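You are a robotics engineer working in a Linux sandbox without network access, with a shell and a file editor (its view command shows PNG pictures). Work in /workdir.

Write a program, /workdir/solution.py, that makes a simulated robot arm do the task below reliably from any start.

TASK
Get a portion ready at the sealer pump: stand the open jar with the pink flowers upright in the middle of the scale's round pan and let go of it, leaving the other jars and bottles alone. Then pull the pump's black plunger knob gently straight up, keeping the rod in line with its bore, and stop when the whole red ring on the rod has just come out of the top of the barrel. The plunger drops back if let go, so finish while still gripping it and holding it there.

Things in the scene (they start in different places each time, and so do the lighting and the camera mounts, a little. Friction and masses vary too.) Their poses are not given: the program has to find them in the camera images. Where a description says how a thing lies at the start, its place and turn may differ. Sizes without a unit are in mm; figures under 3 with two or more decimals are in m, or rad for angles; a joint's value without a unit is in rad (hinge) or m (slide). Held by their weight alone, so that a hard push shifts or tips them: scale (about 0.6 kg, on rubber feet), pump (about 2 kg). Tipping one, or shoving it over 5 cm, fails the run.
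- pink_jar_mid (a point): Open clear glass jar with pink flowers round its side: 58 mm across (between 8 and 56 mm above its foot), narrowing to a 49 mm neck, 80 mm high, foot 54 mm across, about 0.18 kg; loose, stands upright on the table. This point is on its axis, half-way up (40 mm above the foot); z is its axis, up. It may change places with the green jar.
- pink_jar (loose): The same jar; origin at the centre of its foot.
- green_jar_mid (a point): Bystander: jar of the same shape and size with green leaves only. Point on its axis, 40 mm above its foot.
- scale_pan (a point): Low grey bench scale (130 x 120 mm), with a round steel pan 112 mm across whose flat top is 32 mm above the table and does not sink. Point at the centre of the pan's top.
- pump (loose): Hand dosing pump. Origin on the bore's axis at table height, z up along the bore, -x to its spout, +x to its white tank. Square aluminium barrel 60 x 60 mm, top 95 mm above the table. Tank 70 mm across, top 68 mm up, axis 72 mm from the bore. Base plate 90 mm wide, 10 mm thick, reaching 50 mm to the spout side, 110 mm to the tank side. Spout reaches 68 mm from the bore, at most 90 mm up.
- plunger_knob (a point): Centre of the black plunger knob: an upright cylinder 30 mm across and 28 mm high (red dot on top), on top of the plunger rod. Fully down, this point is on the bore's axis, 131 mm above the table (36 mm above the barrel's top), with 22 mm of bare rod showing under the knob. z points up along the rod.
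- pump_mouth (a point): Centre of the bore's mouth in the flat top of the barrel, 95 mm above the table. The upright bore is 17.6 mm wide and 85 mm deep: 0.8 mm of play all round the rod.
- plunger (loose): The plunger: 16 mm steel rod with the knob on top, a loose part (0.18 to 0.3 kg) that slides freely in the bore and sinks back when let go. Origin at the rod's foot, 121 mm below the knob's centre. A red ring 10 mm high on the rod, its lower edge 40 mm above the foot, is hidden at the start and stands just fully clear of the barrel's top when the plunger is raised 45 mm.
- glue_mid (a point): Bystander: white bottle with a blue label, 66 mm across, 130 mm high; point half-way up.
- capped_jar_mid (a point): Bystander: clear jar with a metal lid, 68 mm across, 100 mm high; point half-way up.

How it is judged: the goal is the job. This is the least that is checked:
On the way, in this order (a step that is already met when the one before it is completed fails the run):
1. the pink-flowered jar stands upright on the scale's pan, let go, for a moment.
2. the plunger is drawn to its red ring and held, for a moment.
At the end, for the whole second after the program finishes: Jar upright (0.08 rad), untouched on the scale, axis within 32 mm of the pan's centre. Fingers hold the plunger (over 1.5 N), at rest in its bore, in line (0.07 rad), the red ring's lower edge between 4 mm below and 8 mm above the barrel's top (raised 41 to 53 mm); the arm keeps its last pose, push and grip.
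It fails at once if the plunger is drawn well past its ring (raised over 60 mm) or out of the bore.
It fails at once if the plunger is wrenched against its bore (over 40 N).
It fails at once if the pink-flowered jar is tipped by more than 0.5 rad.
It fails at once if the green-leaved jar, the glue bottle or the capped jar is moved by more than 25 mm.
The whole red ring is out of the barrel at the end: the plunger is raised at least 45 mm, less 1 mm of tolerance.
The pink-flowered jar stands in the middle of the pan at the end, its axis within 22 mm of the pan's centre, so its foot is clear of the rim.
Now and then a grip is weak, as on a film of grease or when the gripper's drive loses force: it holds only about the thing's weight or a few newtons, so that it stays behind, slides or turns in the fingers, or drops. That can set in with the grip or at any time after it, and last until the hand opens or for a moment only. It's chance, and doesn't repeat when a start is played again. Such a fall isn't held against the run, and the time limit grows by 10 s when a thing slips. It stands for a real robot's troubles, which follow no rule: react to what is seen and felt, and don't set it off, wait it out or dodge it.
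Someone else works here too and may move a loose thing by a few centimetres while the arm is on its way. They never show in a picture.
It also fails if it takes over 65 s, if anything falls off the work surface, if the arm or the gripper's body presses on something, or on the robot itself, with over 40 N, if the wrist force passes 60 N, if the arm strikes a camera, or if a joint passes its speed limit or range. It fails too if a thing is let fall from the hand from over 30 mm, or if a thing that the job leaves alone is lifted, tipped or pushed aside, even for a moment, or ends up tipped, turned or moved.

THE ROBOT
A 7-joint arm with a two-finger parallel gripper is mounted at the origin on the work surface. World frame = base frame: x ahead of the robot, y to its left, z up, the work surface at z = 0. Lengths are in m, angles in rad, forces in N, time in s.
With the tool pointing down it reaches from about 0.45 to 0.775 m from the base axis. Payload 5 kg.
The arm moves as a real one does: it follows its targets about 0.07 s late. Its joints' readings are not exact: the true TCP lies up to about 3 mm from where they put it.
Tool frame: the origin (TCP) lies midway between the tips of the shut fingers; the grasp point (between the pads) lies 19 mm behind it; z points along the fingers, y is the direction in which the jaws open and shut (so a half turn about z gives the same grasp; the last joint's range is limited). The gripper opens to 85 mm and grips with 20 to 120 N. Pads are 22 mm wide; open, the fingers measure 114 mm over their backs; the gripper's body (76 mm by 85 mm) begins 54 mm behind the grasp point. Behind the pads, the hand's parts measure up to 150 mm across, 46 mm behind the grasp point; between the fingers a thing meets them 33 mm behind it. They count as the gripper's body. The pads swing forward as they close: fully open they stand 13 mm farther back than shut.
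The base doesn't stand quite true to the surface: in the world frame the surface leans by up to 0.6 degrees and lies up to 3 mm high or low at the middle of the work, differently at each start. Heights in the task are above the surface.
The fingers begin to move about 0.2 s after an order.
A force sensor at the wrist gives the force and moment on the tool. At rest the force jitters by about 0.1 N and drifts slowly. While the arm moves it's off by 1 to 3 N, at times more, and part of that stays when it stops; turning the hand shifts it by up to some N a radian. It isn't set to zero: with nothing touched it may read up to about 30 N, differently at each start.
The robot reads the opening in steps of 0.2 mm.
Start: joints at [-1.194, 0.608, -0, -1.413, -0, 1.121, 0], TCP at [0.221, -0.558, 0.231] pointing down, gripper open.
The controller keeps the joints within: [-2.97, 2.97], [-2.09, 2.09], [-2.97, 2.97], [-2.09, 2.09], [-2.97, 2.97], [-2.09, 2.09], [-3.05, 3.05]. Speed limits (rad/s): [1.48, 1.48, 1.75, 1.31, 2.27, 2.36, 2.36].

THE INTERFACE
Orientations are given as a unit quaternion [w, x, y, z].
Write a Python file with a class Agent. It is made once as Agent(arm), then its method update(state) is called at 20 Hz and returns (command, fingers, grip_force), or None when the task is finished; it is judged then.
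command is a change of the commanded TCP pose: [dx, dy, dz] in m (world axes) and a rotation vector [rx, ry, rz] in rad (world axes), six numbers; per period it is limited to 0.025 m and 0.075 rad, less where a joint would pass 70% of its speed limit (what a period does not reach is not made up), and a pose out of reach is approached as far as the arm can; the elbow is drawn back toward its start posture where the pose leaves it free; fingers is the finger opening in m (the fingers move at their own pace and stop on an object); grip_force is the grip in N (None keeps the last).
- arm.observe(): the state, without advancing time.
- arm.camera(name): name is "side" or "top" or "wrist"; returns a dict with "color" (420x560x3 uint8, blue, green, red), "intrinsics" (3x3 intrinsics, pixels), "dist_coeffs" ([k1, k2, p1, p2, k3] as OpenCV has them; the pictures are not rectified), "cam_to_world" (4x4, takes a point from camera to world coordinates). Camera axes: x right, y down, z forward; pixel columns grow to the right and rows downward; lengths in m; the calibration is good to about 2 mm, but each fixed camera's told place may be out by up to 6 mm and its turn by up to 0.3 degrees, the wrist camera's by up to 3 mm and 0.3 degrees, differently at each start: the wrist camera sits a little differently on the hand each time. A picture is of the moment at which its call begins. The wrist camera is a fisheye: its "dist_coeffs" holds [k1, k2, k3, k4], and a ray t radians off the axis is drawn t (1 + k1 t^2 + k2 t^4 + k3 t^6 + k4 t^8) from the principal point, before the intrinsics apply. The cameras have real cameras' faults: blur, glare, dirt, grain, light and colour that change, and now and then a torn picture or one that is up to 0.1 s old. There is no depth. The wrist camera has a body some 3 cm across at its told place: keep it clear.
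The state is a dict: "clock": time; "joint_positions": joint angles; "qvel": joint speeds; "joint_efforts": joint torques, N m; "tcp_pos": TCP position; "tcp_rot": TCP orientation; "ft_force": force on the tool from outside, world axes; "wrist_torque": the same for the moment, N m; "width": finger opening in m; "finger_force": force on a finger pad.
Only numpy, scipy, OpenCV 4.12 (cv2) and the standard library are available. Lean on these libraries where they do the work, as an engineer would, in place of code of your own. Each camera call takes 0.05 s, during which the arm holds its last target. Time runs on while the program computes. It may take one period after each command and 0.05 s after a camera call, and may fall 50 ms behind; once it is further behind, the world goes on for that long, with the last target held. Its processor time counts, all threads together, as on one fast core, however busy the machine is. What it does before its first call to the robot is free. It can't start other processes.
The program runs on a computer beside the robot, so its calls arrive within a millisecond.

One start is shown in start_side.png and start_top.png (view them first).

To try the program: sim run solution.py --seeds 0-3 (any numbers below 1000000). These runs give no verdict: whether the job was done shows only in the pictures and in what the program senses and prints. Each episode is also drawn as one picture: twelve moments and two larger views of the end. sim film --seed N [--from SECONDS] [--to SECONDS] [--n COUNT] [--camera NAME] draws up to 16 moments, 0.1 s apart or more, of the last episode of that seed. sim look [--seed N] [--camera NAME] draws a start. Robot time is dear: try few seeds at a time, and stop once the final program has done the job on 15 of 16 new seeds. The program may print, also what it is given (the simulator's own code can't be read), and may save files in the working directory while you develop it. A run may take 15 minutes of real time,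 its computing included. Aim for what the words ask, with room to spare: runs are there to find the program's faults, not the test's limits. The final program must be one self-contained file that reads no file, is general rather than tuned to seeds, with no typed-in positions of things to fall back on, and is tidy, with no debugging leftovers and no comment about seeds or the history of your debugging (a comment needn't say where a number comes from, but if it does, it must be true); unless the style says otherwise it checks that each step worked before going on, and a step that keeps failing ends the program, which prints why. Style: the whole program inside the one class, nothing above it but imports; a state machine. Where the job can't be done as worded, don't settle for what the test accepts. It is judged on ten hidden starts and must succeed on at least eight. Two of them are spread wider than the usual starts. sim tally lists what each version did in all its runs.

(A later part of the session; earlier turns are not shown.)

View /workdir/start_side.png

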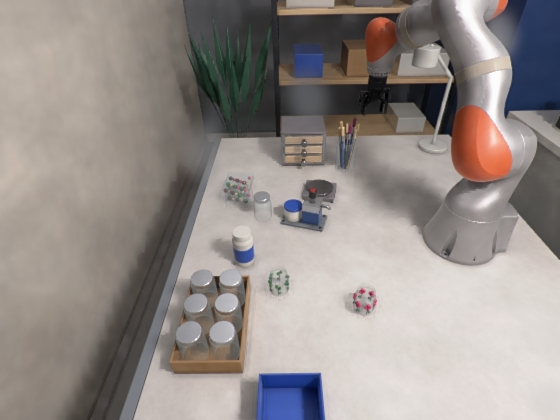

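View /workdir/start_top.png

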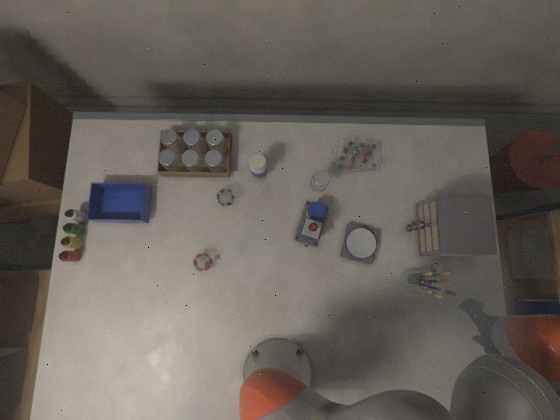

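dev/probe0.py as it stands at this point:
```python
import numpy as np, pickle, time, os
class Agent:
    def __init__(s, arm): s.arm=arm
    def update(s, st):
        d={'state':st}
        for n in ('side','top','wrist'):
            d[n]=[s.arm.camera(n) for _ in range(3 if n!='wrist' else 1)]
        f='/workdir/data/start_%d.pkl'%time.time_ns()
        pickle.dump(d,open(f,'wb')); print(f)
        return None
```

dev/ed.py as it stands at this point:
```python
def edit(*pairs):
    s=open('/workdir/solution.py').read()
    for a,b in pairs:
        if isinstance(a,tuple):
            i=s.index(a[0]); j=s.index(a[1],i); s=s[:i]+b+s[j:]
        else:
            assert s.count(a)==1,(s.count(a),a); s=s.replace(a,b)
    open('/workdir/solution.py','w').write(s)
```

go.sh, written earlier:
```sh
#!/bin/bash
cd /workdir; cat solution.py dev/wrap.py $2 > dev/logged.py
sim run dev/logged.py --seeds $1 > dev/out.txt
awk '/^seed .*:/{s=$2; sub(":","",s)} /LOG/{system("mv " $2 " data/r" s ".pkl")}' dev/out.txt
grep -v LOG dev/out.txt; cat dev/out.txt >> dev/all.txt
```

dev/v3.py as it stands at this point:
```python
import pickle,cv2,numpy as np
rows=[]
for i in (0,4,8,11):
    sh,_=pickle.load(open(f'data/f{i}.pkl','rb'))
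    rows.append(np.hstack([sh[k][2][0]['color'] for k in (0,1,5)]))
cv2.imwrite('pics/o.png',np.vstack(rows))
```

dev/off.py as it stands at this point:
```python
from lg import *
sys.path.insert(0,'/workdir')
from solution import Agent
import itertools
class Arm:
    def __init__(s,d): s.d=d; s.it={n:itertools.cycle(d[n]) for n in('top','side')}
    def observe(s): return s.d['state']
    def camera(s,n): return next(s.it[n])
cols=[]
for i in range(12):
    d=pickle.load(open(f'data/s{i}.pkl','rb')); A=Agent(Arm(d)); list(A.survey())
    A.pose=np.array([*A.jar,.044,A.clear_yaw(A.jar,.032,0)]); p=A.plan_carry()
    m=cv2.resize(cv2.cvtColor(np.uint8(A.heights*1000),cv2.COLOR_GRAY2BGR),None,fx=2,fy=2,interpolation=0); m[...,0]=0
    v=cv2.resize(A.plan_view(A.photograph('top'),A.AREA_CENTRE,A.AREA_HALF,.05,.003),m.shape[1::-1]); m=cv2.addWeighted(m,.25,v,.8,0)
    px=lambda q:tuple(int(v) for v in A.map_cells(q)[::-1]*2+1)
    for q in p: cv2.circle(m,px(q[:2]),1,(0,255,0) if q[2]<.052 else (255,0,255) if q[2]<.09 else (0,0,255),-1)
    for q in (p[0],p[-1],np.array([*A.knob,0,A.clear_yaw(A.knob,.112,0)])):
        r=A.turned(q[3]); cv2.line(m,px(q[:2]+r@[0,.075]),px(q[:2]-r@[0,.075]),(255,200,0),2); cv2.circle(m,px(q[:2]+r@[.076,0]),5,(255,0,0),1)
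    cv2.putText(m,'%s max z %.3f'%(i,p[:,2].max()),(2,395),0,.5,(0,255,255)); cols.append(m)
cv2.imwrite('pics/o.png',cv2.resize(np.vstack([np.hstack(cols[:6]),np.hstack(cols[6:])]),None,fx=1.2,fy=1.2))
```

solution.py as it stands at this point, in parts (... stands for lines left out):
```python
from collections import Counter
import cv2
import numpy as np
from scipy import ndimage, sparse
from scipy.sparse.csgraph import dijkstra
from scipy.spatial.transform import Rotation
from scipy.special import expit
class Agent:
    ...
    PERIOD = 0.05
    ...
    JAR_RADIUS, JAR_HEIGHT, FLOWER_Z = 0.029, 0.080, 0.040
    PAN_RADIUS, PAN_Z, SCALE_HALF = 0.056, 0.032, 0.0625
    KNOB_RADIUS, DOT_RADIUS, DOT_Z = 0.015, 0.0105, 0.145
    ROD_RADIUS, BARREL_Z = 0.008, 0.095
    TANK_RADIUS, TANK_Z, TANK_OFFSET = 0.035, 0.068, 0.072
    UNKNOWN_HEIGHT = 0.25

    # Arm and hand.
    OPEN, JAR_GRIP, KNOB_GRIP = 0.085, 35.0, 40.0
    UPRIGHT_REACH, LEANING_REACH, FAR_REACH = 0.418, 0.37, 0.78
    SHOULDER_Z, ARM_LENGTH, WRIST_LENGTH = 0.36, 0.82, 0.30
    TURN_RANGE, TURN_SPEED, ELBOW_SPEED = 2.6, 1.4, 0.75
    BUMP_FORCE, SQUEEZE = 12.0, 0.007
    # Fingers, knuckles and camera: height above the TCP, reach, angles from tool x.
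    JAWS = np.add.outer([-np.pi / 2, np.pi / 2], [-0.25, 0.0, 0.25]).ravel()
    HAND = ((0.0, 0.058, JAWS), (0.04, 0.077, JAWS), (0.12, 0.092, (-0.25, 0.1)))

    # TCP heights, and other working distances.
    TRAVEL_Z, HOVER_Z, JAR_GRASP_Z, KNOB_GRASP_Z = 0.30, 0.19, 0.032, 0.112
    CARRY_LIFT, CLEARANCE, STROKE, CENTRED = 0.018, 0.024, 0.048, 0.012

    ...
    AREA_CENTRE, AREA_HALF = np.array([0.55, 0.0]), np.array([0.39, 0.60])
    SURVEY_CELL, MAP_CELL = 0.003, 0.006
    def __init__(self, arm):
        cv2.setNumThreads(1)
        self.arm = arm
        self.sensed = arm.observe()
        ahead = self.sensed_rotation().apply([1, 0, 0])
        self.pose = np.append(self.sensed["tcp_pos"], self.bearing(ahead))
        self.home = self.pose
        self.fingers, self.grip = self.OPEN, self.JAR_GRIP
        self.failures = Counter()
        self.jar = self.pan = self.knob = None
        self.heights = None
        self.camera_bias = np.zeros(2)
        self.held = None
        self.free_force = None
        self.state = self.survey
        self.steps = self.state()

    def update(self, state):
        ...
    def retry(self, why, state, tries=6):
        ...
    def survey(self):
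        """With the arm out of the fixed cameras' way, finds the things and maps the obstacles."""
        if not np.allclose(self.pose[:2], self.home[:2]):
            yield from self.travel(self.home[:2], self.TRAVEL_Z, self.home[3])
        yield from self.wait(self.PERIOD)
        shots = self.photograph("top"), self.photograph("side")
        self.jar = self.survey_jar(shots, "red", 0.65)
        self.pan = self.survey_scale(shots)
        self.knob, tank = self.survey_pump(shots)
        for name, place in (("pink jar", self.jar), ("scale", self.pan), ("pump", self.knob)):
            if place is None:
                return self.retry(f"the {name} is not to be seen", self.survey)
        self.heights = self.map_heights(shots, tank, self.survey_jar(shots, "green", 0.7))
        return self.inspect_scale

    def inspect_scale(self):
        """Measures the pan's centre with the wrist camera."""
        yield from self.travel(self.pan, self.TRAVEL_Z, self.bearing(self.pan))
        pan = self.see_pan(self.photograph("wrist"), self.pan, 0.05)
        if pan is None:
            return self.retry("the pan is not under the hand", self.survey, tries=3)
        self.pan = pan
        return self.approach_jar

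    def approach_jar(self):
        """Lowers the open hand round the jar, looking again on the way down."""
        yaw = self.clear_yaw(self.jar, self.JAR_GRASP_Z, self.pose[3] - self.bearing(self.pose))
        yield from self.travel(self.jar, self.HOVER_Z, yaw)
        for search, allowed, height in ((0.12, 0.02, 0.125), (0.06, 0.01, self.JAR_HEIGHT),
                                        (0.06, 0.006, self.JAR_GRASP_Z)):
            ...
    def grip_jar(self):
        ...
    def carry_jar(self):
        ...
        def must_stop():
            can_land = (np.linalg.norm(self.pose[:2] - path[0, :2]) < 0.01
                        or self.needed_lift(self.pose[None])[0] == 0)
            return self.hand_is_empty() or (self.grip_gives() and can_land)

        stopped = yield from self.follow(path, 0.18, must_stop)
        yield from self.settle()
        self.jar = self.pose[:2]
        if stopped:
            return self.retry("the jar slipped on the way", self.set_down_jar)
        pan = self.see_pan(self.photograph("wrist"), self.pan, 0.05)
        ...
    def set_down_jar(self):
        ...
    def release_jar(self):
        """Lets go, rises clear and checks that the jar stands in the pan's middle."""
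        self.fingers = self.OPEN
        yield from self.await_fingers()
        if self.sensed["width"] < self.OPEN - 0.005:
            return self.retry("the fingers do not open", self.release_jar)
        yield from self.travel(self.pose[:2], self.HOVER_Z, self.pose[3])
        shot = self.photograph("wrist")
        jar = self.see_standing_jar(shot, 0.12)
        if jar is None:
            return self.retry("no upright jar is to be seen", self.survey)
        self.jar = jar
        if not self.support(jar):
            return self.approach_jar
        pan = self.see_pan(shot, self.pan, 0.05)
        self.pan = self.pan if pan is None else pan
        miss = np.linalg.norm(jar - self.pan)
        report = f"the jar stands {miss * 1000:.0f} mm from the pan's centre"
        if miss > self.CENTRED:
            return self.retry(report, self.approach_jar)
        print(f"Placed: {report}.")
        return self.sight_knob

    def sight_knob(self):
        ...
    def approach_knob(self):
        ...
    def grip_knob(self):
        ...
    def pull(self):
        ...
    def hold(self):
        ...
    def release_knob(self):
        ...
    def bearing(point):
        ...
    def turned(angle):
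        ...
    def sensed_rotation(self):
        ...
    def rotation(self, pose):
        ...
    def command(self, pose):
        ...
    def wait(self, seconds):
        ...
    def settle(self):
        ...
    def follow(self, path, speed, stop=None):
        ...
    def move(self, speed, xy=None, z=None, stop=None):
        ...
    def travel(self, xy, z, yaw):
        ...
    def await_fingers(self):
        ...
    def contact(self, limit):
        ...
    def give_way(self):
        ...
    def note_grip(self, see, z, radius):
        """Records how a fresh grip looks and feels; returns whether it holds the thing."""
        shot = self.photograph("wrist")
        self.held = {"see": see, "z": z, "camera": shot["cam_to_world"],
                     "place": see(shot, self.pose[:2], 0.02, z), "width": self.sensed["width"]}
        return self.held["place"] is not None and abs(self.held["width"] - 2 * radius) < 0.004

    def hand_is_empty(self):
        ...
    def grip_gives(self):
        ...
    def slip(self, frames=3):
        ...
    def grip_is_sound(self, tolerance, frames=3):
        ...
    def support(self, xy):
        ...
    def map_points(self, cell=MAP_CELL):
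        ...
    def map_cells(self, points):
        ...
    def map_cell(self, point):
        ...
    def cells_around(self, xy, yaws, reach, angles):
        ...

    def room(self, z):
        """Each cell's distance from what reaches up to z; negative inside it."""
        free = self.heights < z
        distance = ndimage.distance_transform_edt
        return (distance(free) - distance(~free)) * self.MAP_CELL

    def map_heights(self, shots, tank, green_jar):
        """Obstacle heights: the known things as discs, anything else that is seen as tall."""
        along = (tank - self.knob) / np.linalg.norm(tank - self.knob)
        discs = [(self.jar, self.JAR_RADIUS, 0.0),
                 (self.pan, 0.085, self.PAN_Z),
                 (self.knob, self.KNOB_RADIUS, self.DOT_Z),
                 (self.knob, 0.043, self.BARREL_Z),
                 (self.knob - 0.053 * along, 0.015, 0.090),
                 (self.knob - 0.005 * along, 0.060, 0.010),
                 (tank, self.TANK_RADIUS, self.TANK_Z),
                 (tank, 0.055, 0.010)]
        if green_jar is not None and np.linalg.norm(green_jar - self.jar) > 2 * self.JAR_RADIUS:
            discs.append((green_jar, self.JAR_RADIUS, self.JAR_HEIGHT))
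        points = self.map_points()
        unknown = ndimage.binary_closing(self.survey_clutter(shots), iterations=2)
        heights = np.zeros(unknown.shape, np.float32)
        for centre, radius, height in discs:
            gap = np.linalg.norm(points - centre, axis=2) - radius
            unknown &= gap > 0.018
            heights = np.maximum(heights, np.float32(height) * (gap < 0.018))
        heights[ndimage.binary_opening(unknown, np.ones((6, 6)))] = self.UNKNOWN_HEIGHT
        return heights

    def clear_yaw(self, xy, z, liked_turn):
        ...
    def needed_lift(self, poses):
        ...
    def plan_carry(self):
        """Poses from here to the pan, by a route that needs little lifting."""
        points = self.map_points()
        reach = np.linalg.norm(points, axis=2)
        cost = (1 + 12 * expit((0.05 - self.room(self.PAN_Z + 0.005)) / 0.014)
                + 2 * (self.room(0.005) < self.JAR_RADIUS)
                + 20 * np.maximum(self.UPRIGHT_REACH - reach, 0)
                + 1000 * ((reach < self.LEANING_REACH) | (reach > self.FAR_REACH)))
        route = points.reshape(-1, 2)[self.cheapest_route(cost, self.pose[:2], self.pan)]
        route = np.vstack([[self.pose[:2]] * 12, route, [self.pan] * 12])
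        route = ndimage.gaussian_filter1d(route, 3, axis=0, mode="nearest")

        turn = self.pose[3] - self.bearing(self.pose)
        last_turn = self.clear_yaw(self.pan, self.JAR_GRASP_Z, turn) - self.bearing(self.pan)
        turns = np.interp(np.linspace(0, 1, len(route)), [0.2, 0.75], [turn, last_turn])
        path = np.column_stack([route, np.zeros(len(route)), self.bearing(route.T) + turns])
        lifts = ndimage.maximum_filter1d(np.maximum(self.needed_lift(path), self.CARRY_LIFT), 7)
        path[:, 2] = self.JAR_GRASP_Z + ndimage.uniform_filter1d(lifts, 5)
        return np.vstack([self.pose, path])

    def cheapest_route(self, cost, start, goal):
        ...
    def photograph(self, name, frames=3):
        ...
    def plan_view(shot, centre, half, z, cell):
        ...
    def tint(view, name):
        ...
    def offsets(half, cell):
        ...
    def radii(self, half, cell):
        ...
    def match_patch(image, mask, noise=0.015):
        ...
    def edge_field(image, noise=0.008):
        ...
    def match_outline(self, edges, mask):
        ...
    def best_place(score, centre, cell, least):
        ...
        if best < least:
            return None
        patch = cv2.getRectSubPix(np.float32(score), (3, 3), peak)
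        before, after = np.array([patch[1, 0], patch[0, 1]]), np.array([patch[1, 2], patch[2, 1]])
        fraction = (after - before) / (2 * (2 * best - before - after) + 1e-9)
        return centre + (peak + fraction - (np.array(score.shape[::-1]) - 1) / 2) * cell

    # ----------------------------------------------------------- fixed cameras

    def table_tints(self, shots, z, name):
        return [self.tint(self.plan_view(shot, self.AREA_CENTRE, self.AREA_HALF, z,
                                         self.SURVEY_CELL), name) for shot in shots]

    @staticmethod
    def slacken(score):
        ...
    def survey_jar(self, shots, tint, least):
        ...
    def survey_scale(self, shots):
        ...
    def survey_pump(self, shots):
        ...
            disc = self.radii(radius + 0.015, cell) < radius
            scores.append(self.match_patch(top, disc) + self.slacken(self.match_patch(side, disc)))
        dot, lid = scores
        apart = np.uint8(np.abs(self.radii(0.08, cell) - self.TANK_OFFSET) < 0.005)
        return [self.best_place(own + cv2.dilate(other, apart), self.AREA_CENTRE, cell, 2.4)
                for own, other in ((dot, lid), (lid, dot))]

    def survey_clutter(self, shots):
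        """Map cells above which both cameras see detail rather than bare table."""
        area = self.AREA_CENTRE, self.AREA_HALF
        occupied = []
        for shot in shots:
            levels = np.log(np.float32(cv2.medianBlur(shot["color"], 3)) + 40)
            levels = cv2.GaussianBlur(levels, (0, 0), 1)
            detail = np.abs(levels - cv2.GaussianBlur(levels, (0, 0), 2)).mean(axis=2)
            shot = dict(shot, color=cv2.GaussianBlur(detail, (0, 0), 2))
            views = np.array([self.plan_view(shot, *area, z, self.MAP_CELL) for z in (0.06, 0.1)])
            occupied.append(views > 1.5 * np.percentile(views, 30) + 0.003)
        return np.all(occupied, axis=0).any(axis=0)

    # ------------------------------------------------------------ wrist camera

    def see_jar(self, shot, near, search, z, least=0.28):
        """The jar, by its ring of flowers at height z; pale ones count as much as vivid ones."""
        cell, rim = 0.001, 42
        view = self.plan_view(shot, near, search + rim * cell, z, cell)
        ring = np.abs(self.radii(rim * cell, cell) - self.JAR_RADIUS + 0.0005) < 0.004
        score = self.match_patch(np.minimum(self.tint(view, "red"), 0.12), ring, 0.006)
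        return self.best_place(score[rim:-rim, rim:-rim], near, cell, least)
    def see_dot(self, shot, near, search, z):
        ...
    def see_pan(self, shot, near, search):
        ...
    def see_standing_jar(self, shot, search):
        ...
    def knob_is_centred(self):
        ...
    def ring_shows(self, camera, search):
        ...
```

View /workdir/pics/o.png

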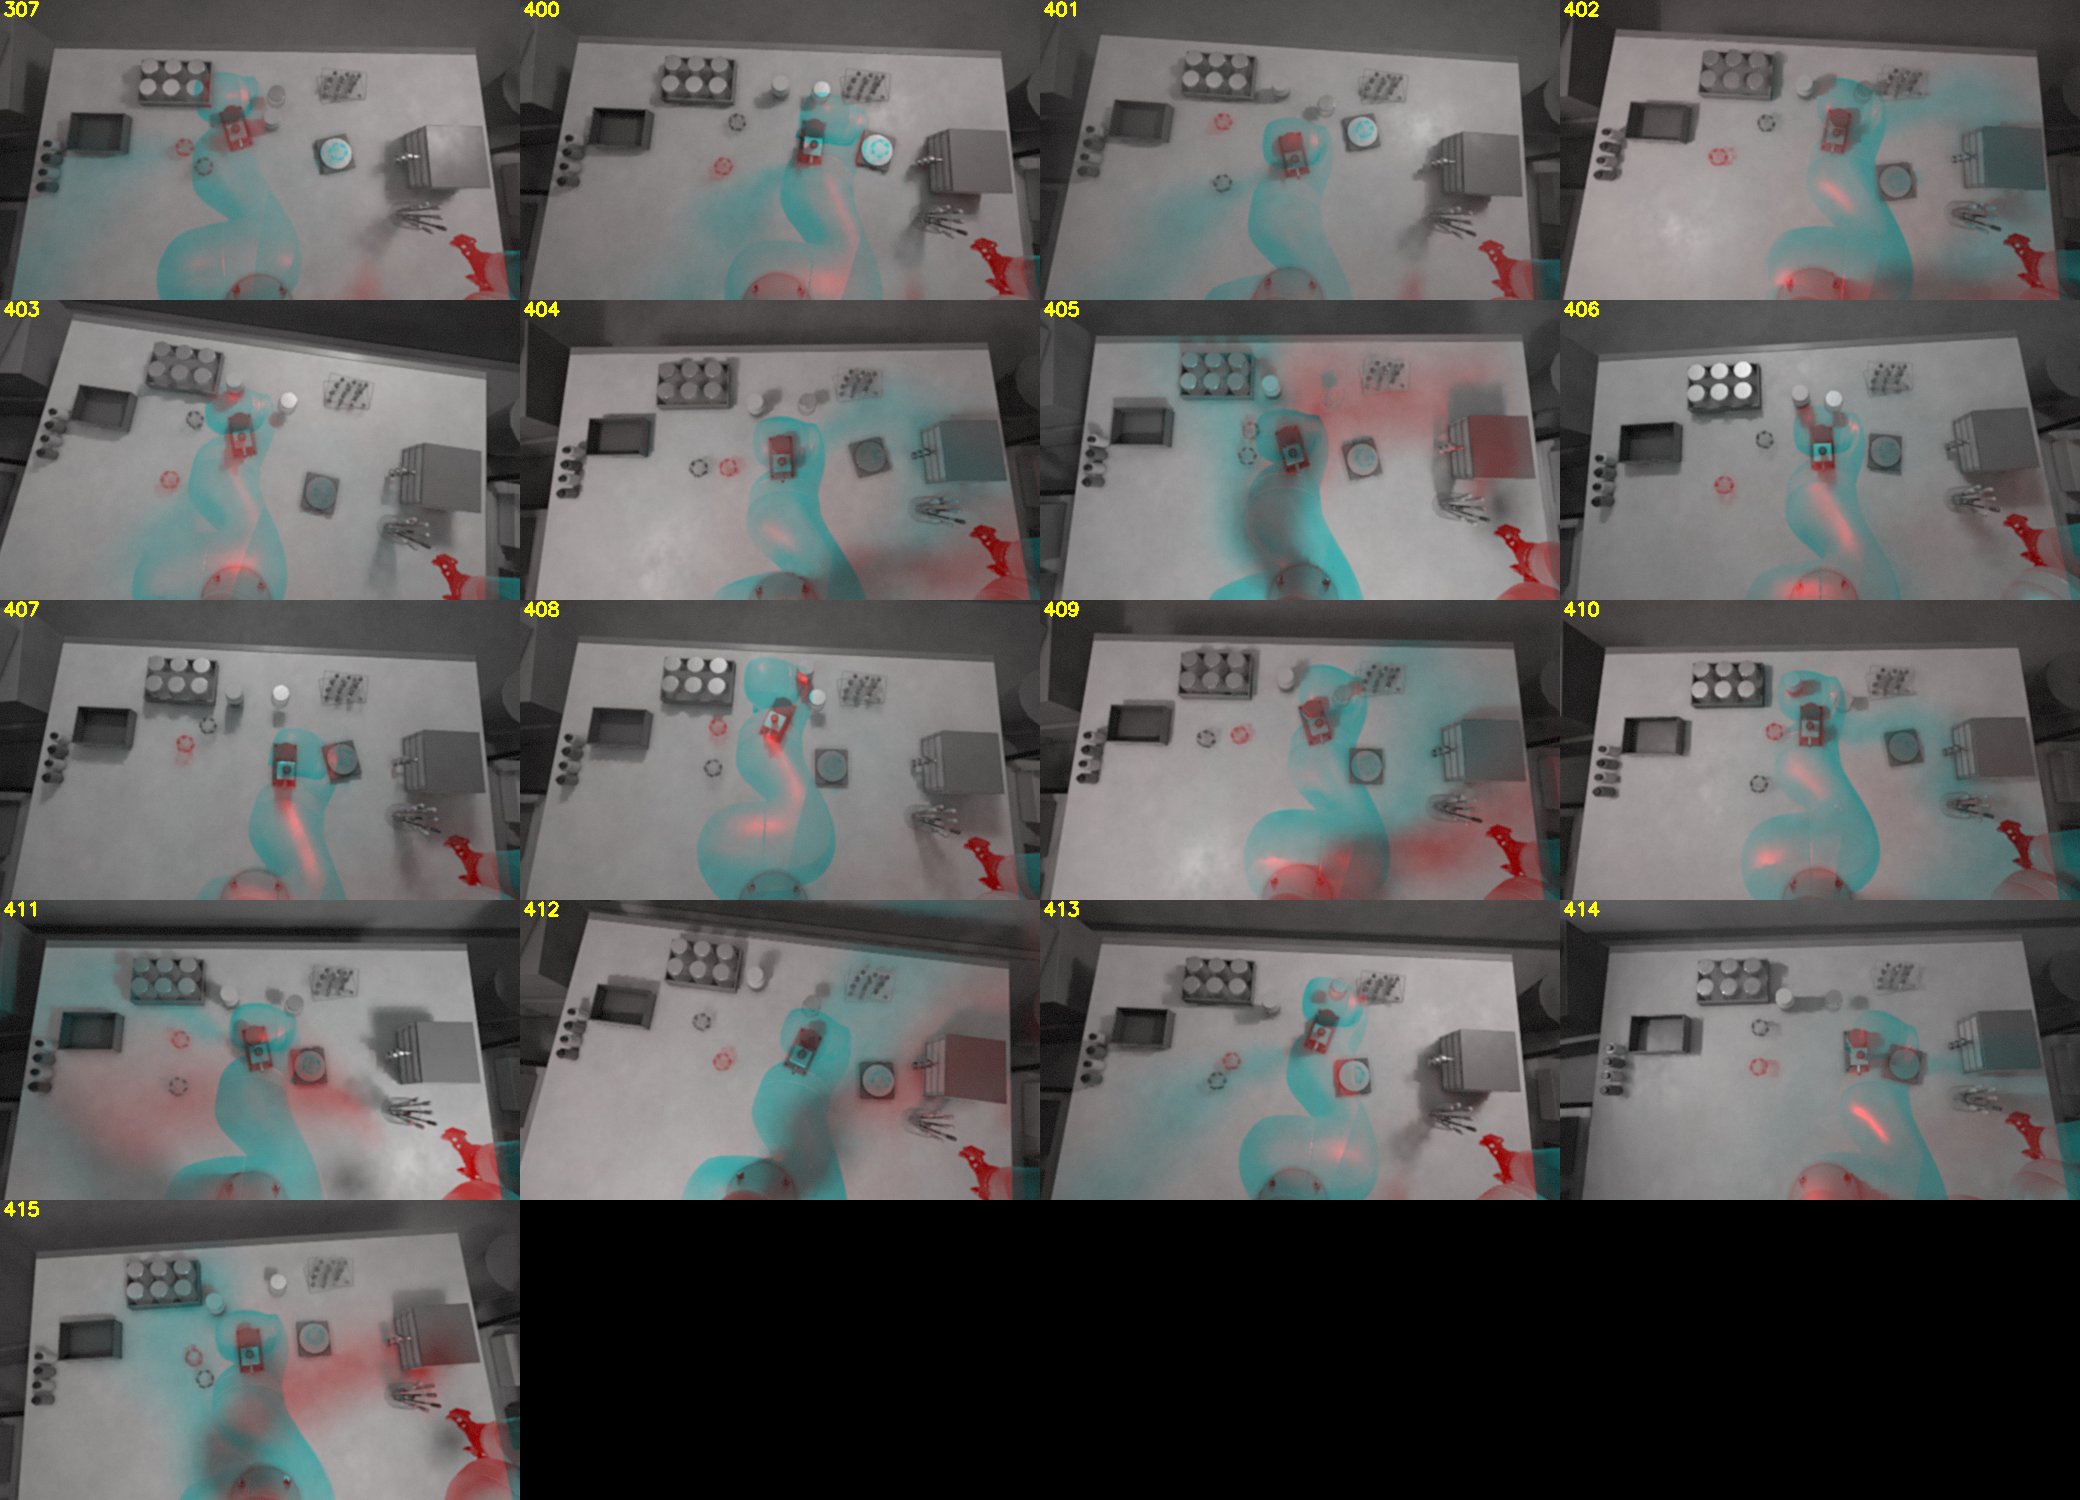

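```bash
cd /workdir; cat > dev/strip.sh <<'EOF'
# seed from to camera
p=$(sim film --seed $1 --from $2 --to $3 --n 16 --camera $4 | awk '{print $2}'); cp $p pics/st_$1.png
EOF
bash dev/strip.sh 401 12 22 side; bash dev/strip.sh 405 9 19 side; bash dev/strip.sh 307 10 20 side; bash dev/strip.sh 415 9 19 side;  bash dev/strip.sh 413 9 19 side; bash dev/strip.sh 407 9 19 side; python3 - <<'EOF'
import cv2,numpy as np
R=[]
for s in (401,405,307,415,413,407):
    a=cv2.imread(f'pics/st_{s}.png'); t=[cv2.resize(a[y*225+70:y*225+170,x*300+100:x*300+210],None,fx=2,fy=1.8,interpolation=cv2.INTER_CUBIC) for y in range(4) for x in range(4)]
    cv2.putText(t[0],str(s),(3,15),0,.6,(0,255,255),2); R+=[np.hstack(t[:8]),np.hstack(t[8:])]
cv2.imwrite('pics/o.png',np.vstack(R[:6])); cv2.imwrite('pics/o2.png',np.vstack(R[6:]))
EOF
```

View /workdir/pics/o.png

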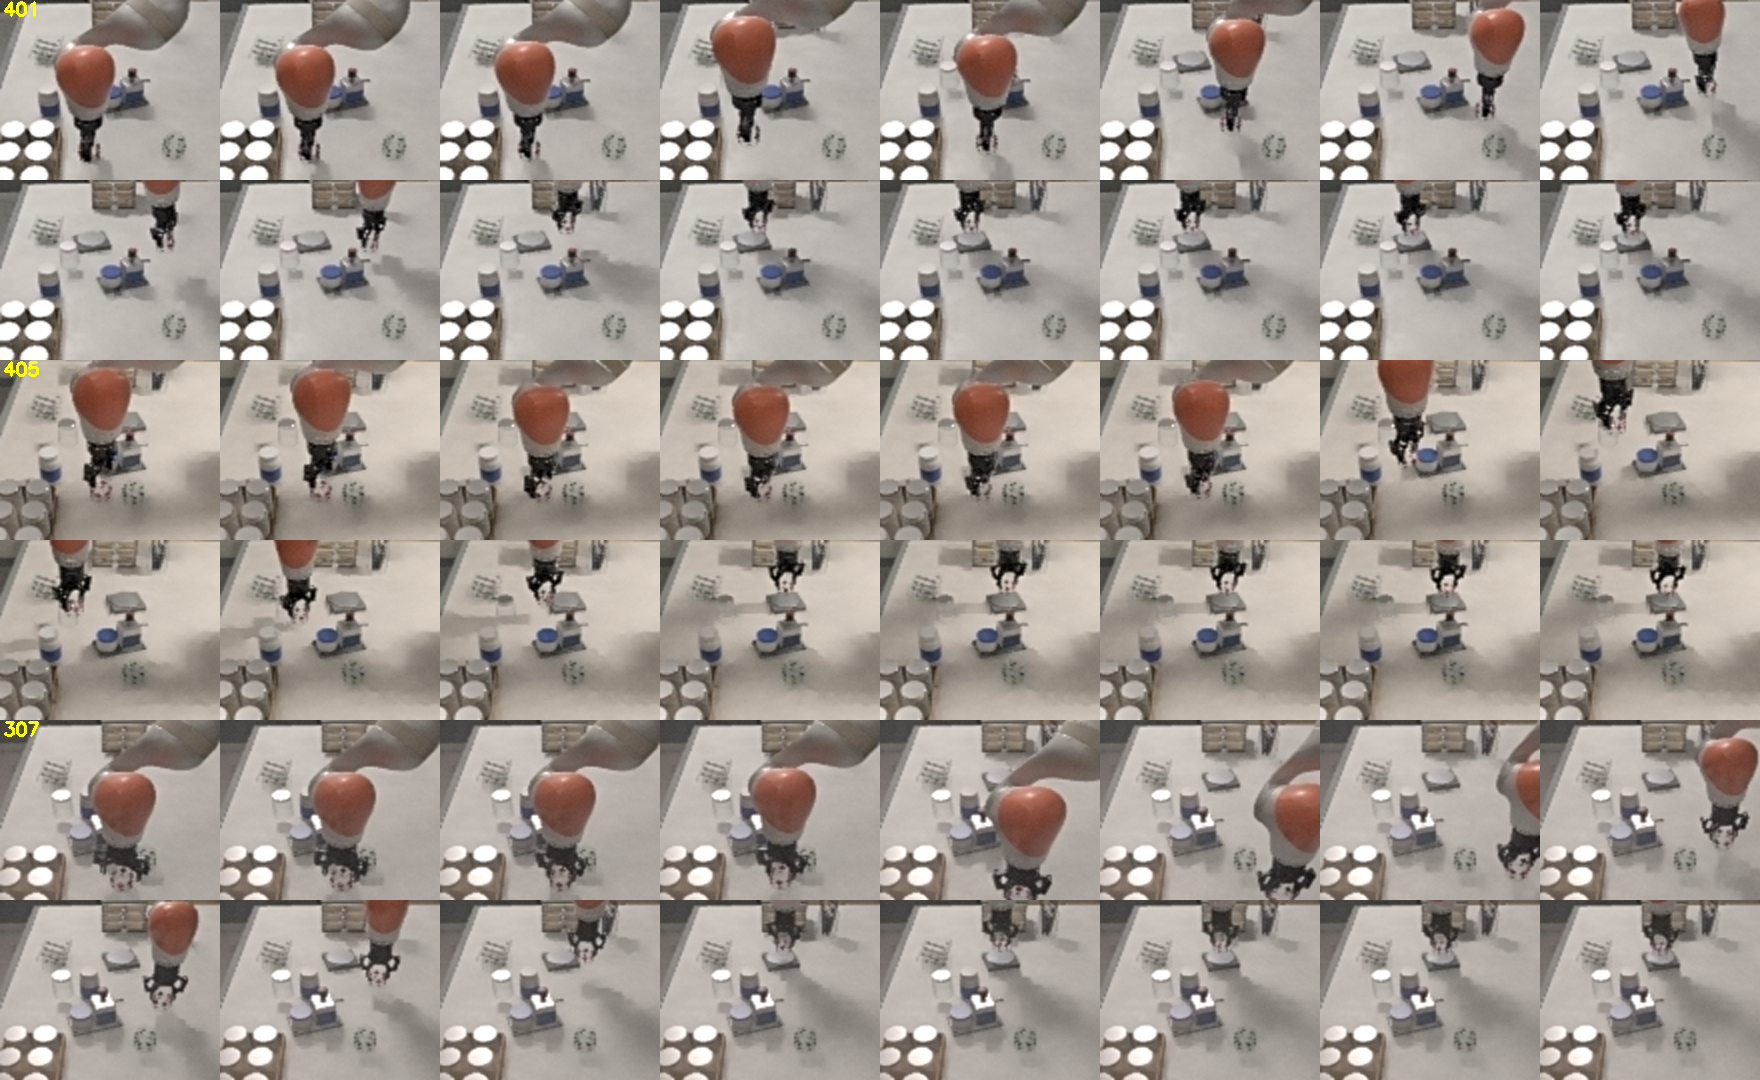

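```bash
cd /workdir; bash dev/strip.sh 405 13.4 16.4 wrist; cp pics/st_405.png pics/o2.png; sim run dev/probe0.py --seeds 400-415 > dev/p.txt; awk '/^seed .*:/{s=$2; sub(":","",s)} /start_/{system("mv " $1 " data/s" s ".pkl")}' dev/p.txt; sed -i 's/for i in range(12):/for i in (map(int,sys.argv[1:]) if sys.argv[1:] else range(12)):/' dev/off.py; python3 dev/off.py 401 402 403 404 405 407 409 411 412 413 414 415
```

View /workdir/pics/o2.png

View /workdir/pics/o.png

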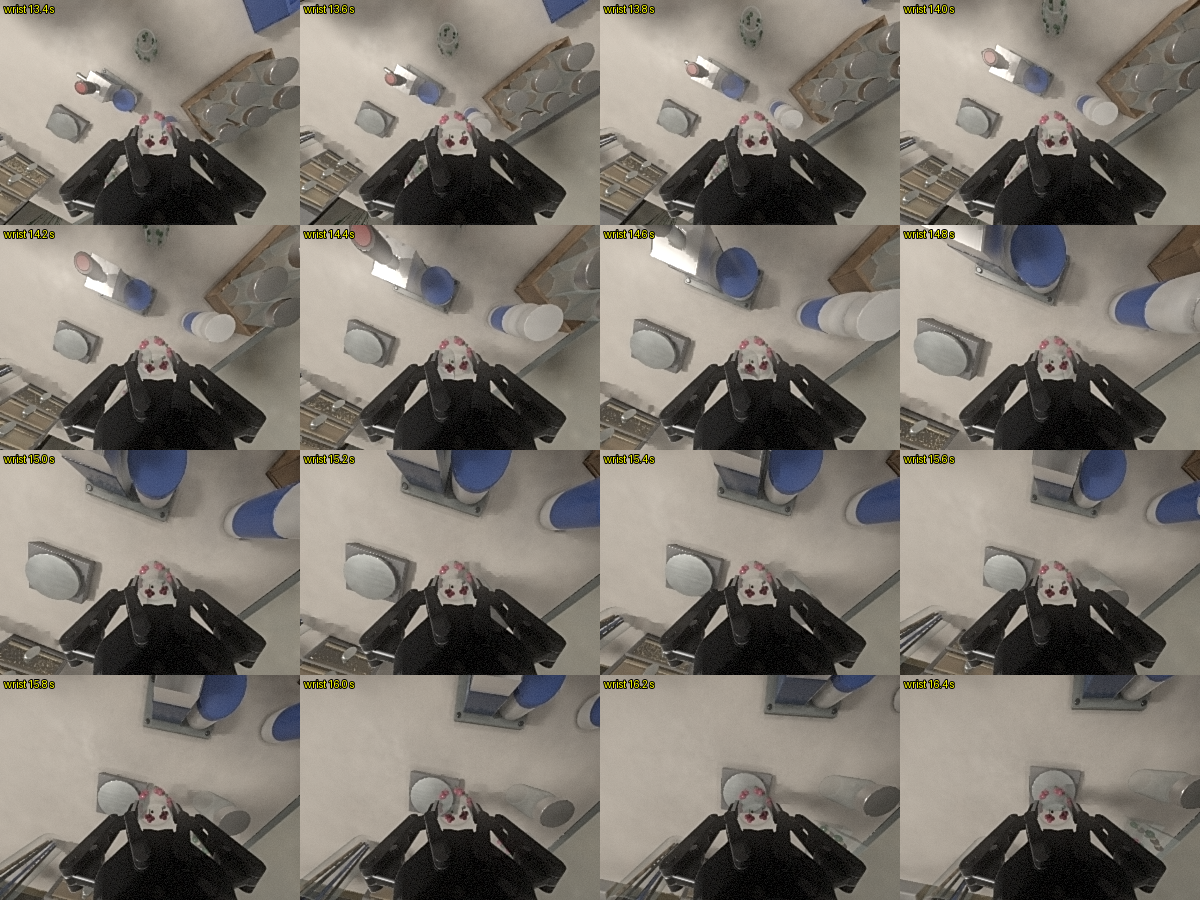

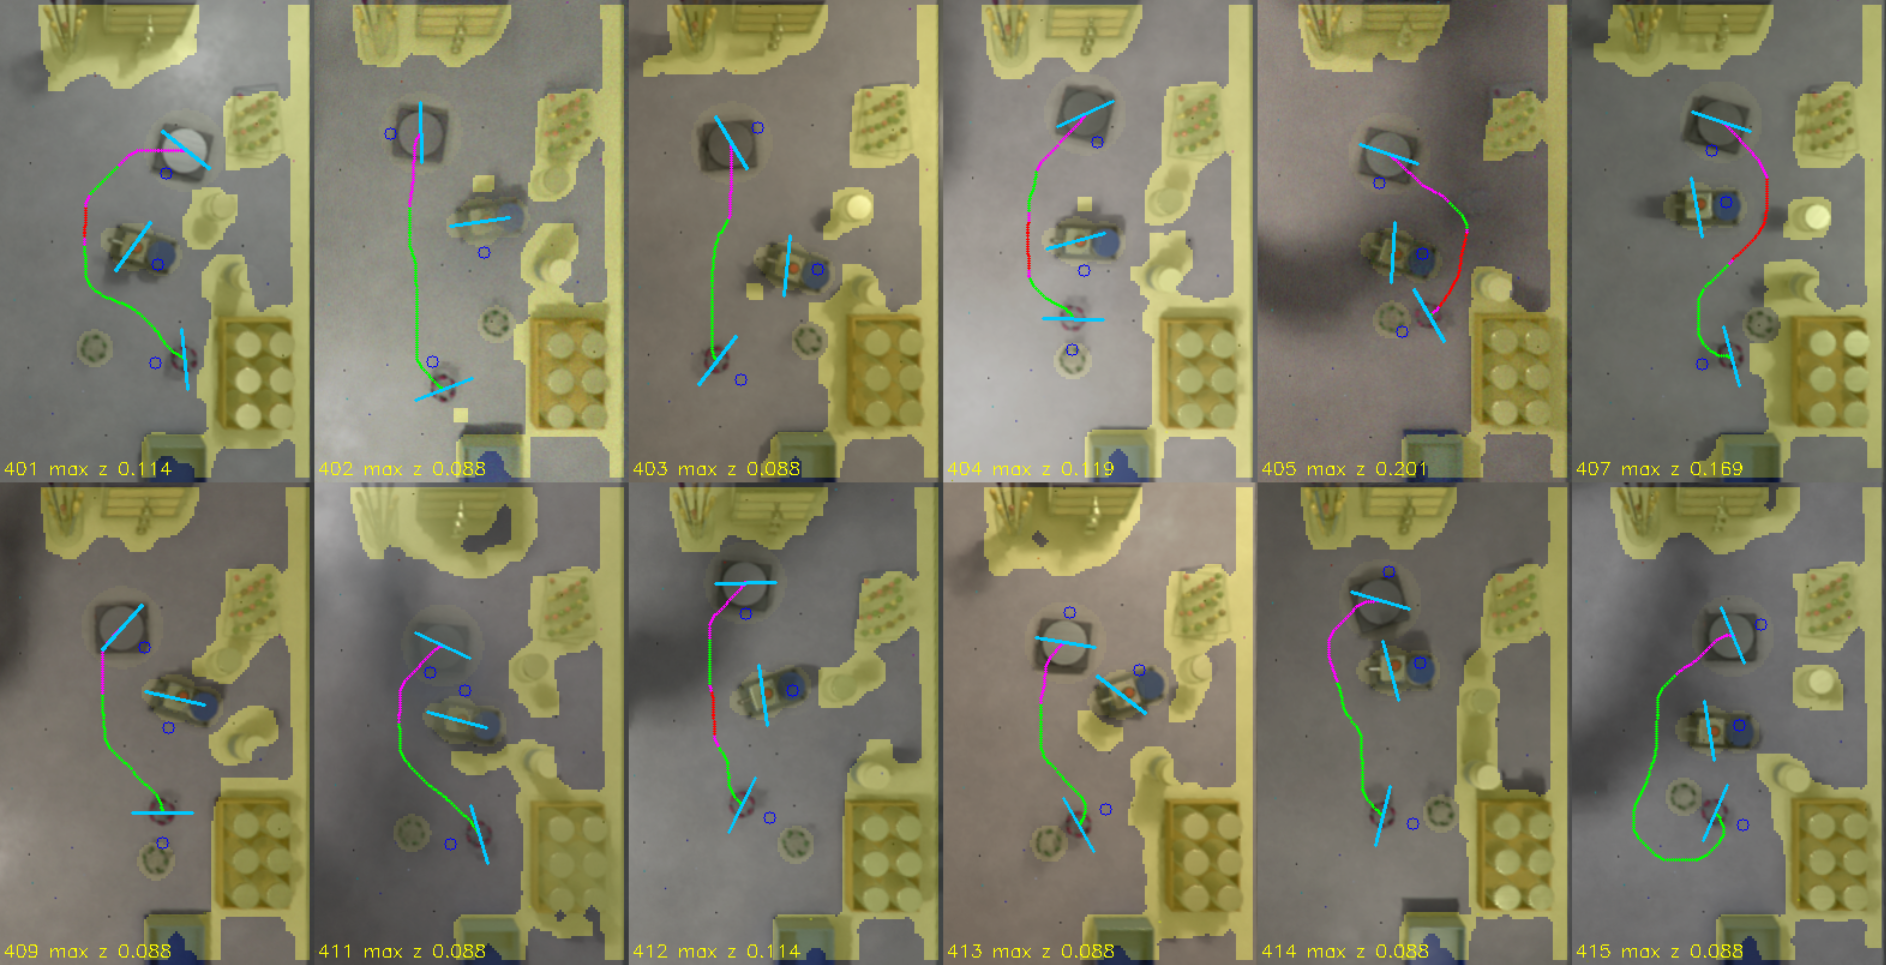

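```bash
cd /workdir; cat > dev/short.py <<'EOF'


_B2 = Agent
class Agent(_B2):
    def update(s, st):
        out = super().update(st)
        return None if s.state.__name__ == 'approach_jar' else out
EOF
dev/go.sh 405,407,411,414 dev/short.py | grep ran
cat > dev/e12.py <<'EOF'
from ed import edit
edit(
('finds the things and maps the obstacles.','finds the things roughly.'),
('shots = self.photograph("top"), self','self.shots = shots = self.photograph("top"), self'),
('self.knob, tank = self.survey_pump','self.green_jar = self.survey_jar(shots, "green", 0.7)\n        self.knob, self.tank = self.survey_pump'),
('''        self.heights = self.map_heights(shots, tank, self.survey_jar(shots, "green", 0.7))
''',''),
('self.jar = self.pan = self.knob = None\n        self.heights = None','self.jar = self.green_jar = self.pan = self.knob = self.tank = None\n        self.shots = self.heights = None'),
('''Measures the pan's centre with the wrist camera.''','''Measures the pan's centre with the wrist camera and maps the obstacles.'''),
('''        pan = self.see_pan(self.photograph("wrist"), self.pan, 0.05)
        if pan is None:''','''        shot = self.photograph("wrist")
        pan = self.see_pan(shot, self.pan, 0.05)
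        if pan is None:'''),
('''        self.pan = pan
        return self.approach_jar''','''        self.heights = self.map_heights((*self.shots, shot))
        self.pan = pan
        return self.approach_jar'''),
('def map_heights(self, shots, tank, green_jar)','def map_heights(self, shots)'),
('        along = (tank','        tank, green_jar = self.tank, self.green_jar\n        along = (tank'),
(('    def survey_clutter(','    # ------------------------------------------------------------ wrist'),'''    def survey_clutter(self, shots):
        """Map cells above which two cameras see detail; clear glass may escape the third."""
        area = self.AREA_CENTRE, self.AREA_HALF
        votes = []
        for shot in shots:
            levels = np.log(np.float32(cv2.medianBlur(shot["color"], 3)) + 40)
            levels = cv2.GaussianBlur(levels, (0, 0), 1)
            detail = np.abs(levels - cv2.GaussianBlur(levels, (0, 0), 2)).mean(axis=2)
            detail = np.pad(cv2.GaussianBlur(detail, (0, 0), 2)[1:-1, 1:-1], 1)
            if shot["lens"] is cv2.fisheye:
                detail[self.FINGERTIP_ROW:] = 0
            views = np.array([self.plan_view(dict(shot, color=detail), *area, z, self.MAP_CELL)
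                              for z in (0.06, 0.1)])
            votes.append(views > 1.5 * np.percentile(views[views > 0], 30) + 0.003)
        return (np.sum(votes, axis=0) >= 2).any(axis=0)

'''),
('''    BUMP_FORCE, SQUEEZE = 12.0, 0.007
''','''    BUMP_FORCE, SQUEEZE = 12.0, 0.007
    FINGERTIP_ROW = 235  # The open hand shows only below this row of the wrist picture.
'''),
('# ----------------------------------------------------------- fixed cameras','# ------------------------------------------------------------- whole table'),
)
EOF
python3 dev/e12.py
python3 - <<'EOF'
s=open('dev/off.py').read()
s=s.replace("d=pickle.load(open(f'data/s{i}.pkl','rb')); A=Agent(Arm(d)); list(A.survey())","""L=load(i); G=lambda n:[e[4] for e in L if e[2]=='shot' and e[3]==n][0]; d=dict(state=[e[3] for e in L if e[2]=='st'][0],top=[G('top')],side=[G('side')]); A=Agent(Arm(d)); list(A.survey()); A.heights=A.map_heights((*A.shots,dict(G('wrist'),lens=cv2.fisheye)))""")
s=s.replace("np.hstack(cols[6:])]","np.hstack(cols[6:12]),np.hstack(cols[12:])]")
open('dev/off2.py','w').write(s)
EOF
python3 dev/off2.py 405 407 411 414 200 307 $(seq 0 11)
```

View /workdir/pics/o.png

```text
seed 405: ran (4.58 s, 0.17 s of it while the program computed)
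seed 407: ran (4.48 s, 0.17 s of it while the program computed)
seed 411: ran (4.63 s, 0.17 s of it while the program computed)
seed 414: ran (4.28 s, 0.17 s of it while the program computed)
```

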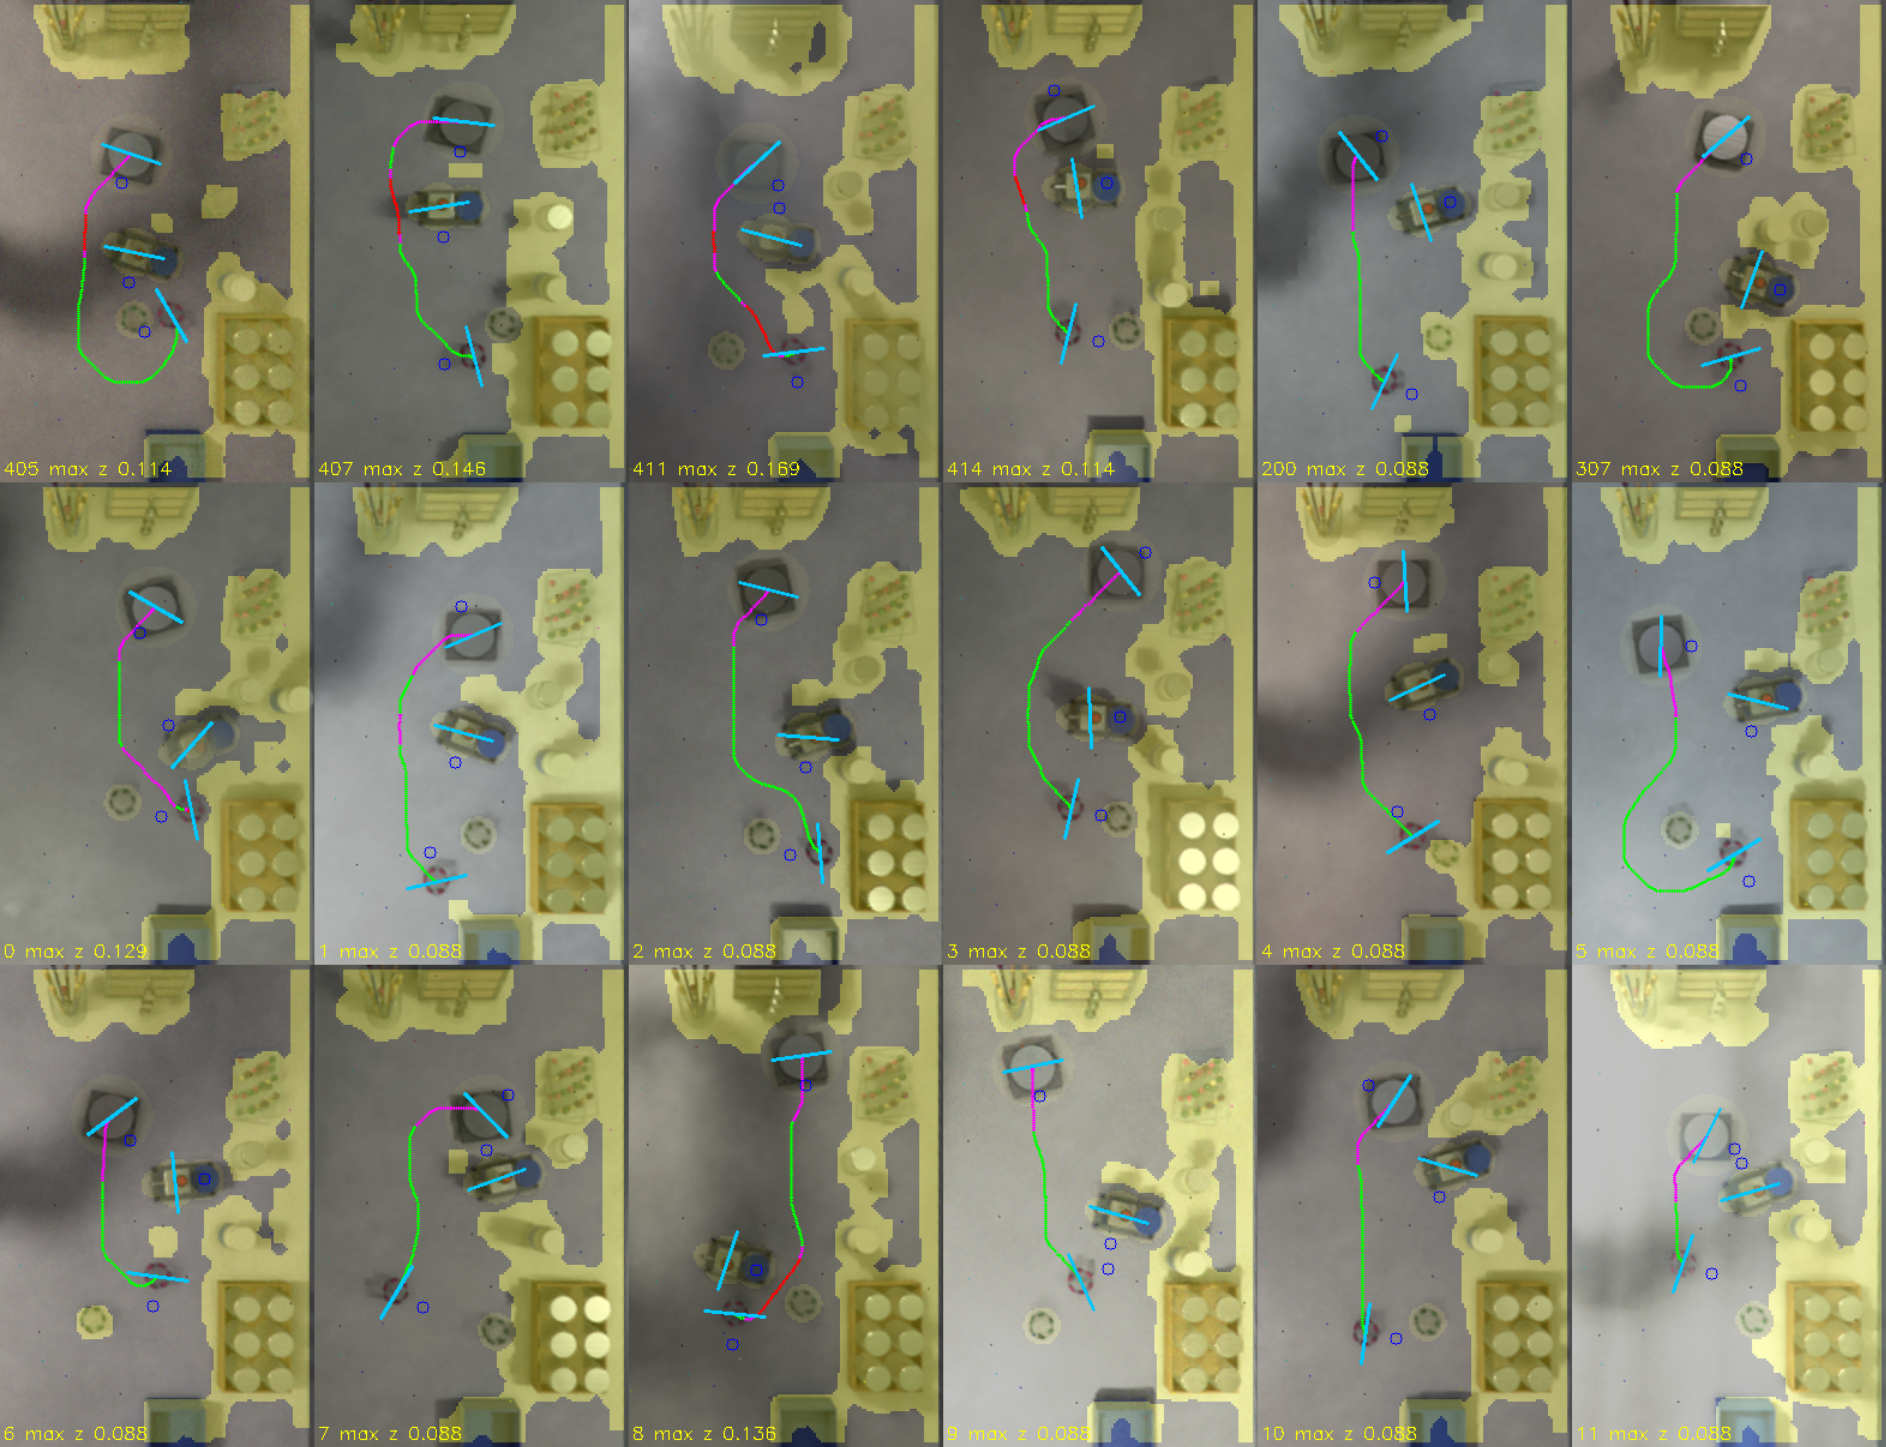

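```bash
cd /workdir; cat > dev/e13.py <<'EOF'
from ed import edit
edit(('''                + 1000 * ((reach''','''                + 15 * np.maximum(reach - (self.UPRIGHT_REACH + self.FAR_REACH) / 2, 0)
                + 1000 * ((reach'''),
('by a route that needs little lifting.','clear of things and by preference on their near side.'))
EOF
python3 dev/e13.py; awk 'length>100' solution.py; md5sum solution.py; sim run solution.py --seeds 405,500-506 | tee dev/final.txt | grep -v "drawn\|printed"; sim tally | tail -1
```

```text
506ab06745414fa8ef2bb6a7bce1acd9  solution.py
seed 405: ran (37.14 s, 0.14 s of it while the program computed)
  peaks (forces smoothed over 0.04 s; joint_speed as a share of its limit): {'wrist_N': 10.6, 'joint_speed': 0.56}
    Placed: the jar stands 2 mm from the pan's centre.
    Done: the plunger is held 47.9 mm up, its red ring showing.
seed 500: ran (33.64 s, 0.14 s of it while the program computed)
  peaks (forces smoothed over 0.04 s; joint_speed as a share of its limit): {'wrist_N': 13.68, 'joint_speed': 0.55}; upsets: ['pink_jar was moved 22 mm at 4.9 s']
    Placed: the jar stands 2 mm from the pan's centre.
    Done: the plunger is held 47.9 mm up, its red ring showing.
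seed 501: ran (36.19 s, 0.14 s of it while the program computed)
  peaks (forces smoothed over 0.04 s; joint_speed as a share of its limit): {'wrist_N': 17.51, 'joint_speed': 0.61}
    Placed: the jar stands 1 mm from the pan's centre.
    Done: the plunger is held 48.0 mm up, its red ring showing.
seed 502: ran (35.36 s, 0.16 s of it while the program computed)
  peaks (forces smoothed over 0.04 s; joint_speed as a share of its limit): {'wrist_N': 14.02, 'joint_speed': 0.55}; upsets: ['pink_jar was moved 20 mm at 4.8 s']
    approach_jar: the jar is not where it was; trying again.
    Placed: the jar stands 3 mm from the pan's centre.
    Done: the plunger is held 47.7 mm up, its red ring showing.
seed 503: ran (34.83 s, 0.13 s of it while the program computed)
  peaks (forces smoothed over 0.04 s; joint_speed as a share of its limit): {'wrist_N': 12.59, 'joint_speed': 0.55}
    Placed: the jar stands 1 mm from the pan's centre.
    Done: the plunger is held 47.9 mm up, its red ring showing.
seed 504: ran (45.44 s, 0.14 s of it while the program computed)
  peaks (forces smoothed over 0.04 s; joint_speed as a share of its limit): {'wrist_N': 11.66, 'joint_speed': 0.54}
    grip_jar: the jar slipped on lifting; trying again.
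    Placed: the jar stands 4 mm from the pan's centre.
    Done: the plunger is held 47.8 mm up, its red ring showing.
seed 505: ran (40.07 s, 0.17 s of it while the program computed)
  peaks (forces smoothed over 0.04 s; joint_speed as a share of its limit): {'wrist_N': 13.01, 'joint_speed': 0.54}
    Placed: the jar stands 3 mm from the pan's centre.
    pull: the knob slipped; trying again.
    Done: the plunger is held 47.9 mm up, its red ring showing.
seed 506: ran (58.97 s, 0.17 s of it while the program computed)
  peaks (forces smoothed over 0.04 s; joint_speed as a share of its limit): {'wrist_N': 12.23, 'joint_speed': 0.56}; upsets: ['pink_jar was moved 34 mm at 5.3 s']
    approach_jar: the jar is not where it was; trying again.
    grip_jar: the jar slipped on lifting; trying again.
    grip_jar: the jar slipped on lifting; trying again.
    Placed: the jar stands 2 mm from the pan's centre.
    Done: the plunger is held 48.1 mm up, its red ring showing.
8 run
version 15, solution.py as it stands: 8 runs, on seeds 405,500-506; peak wrist force 18 N, highest fall 0 mm, largest shift of a thing to be left alone 0 mm
```

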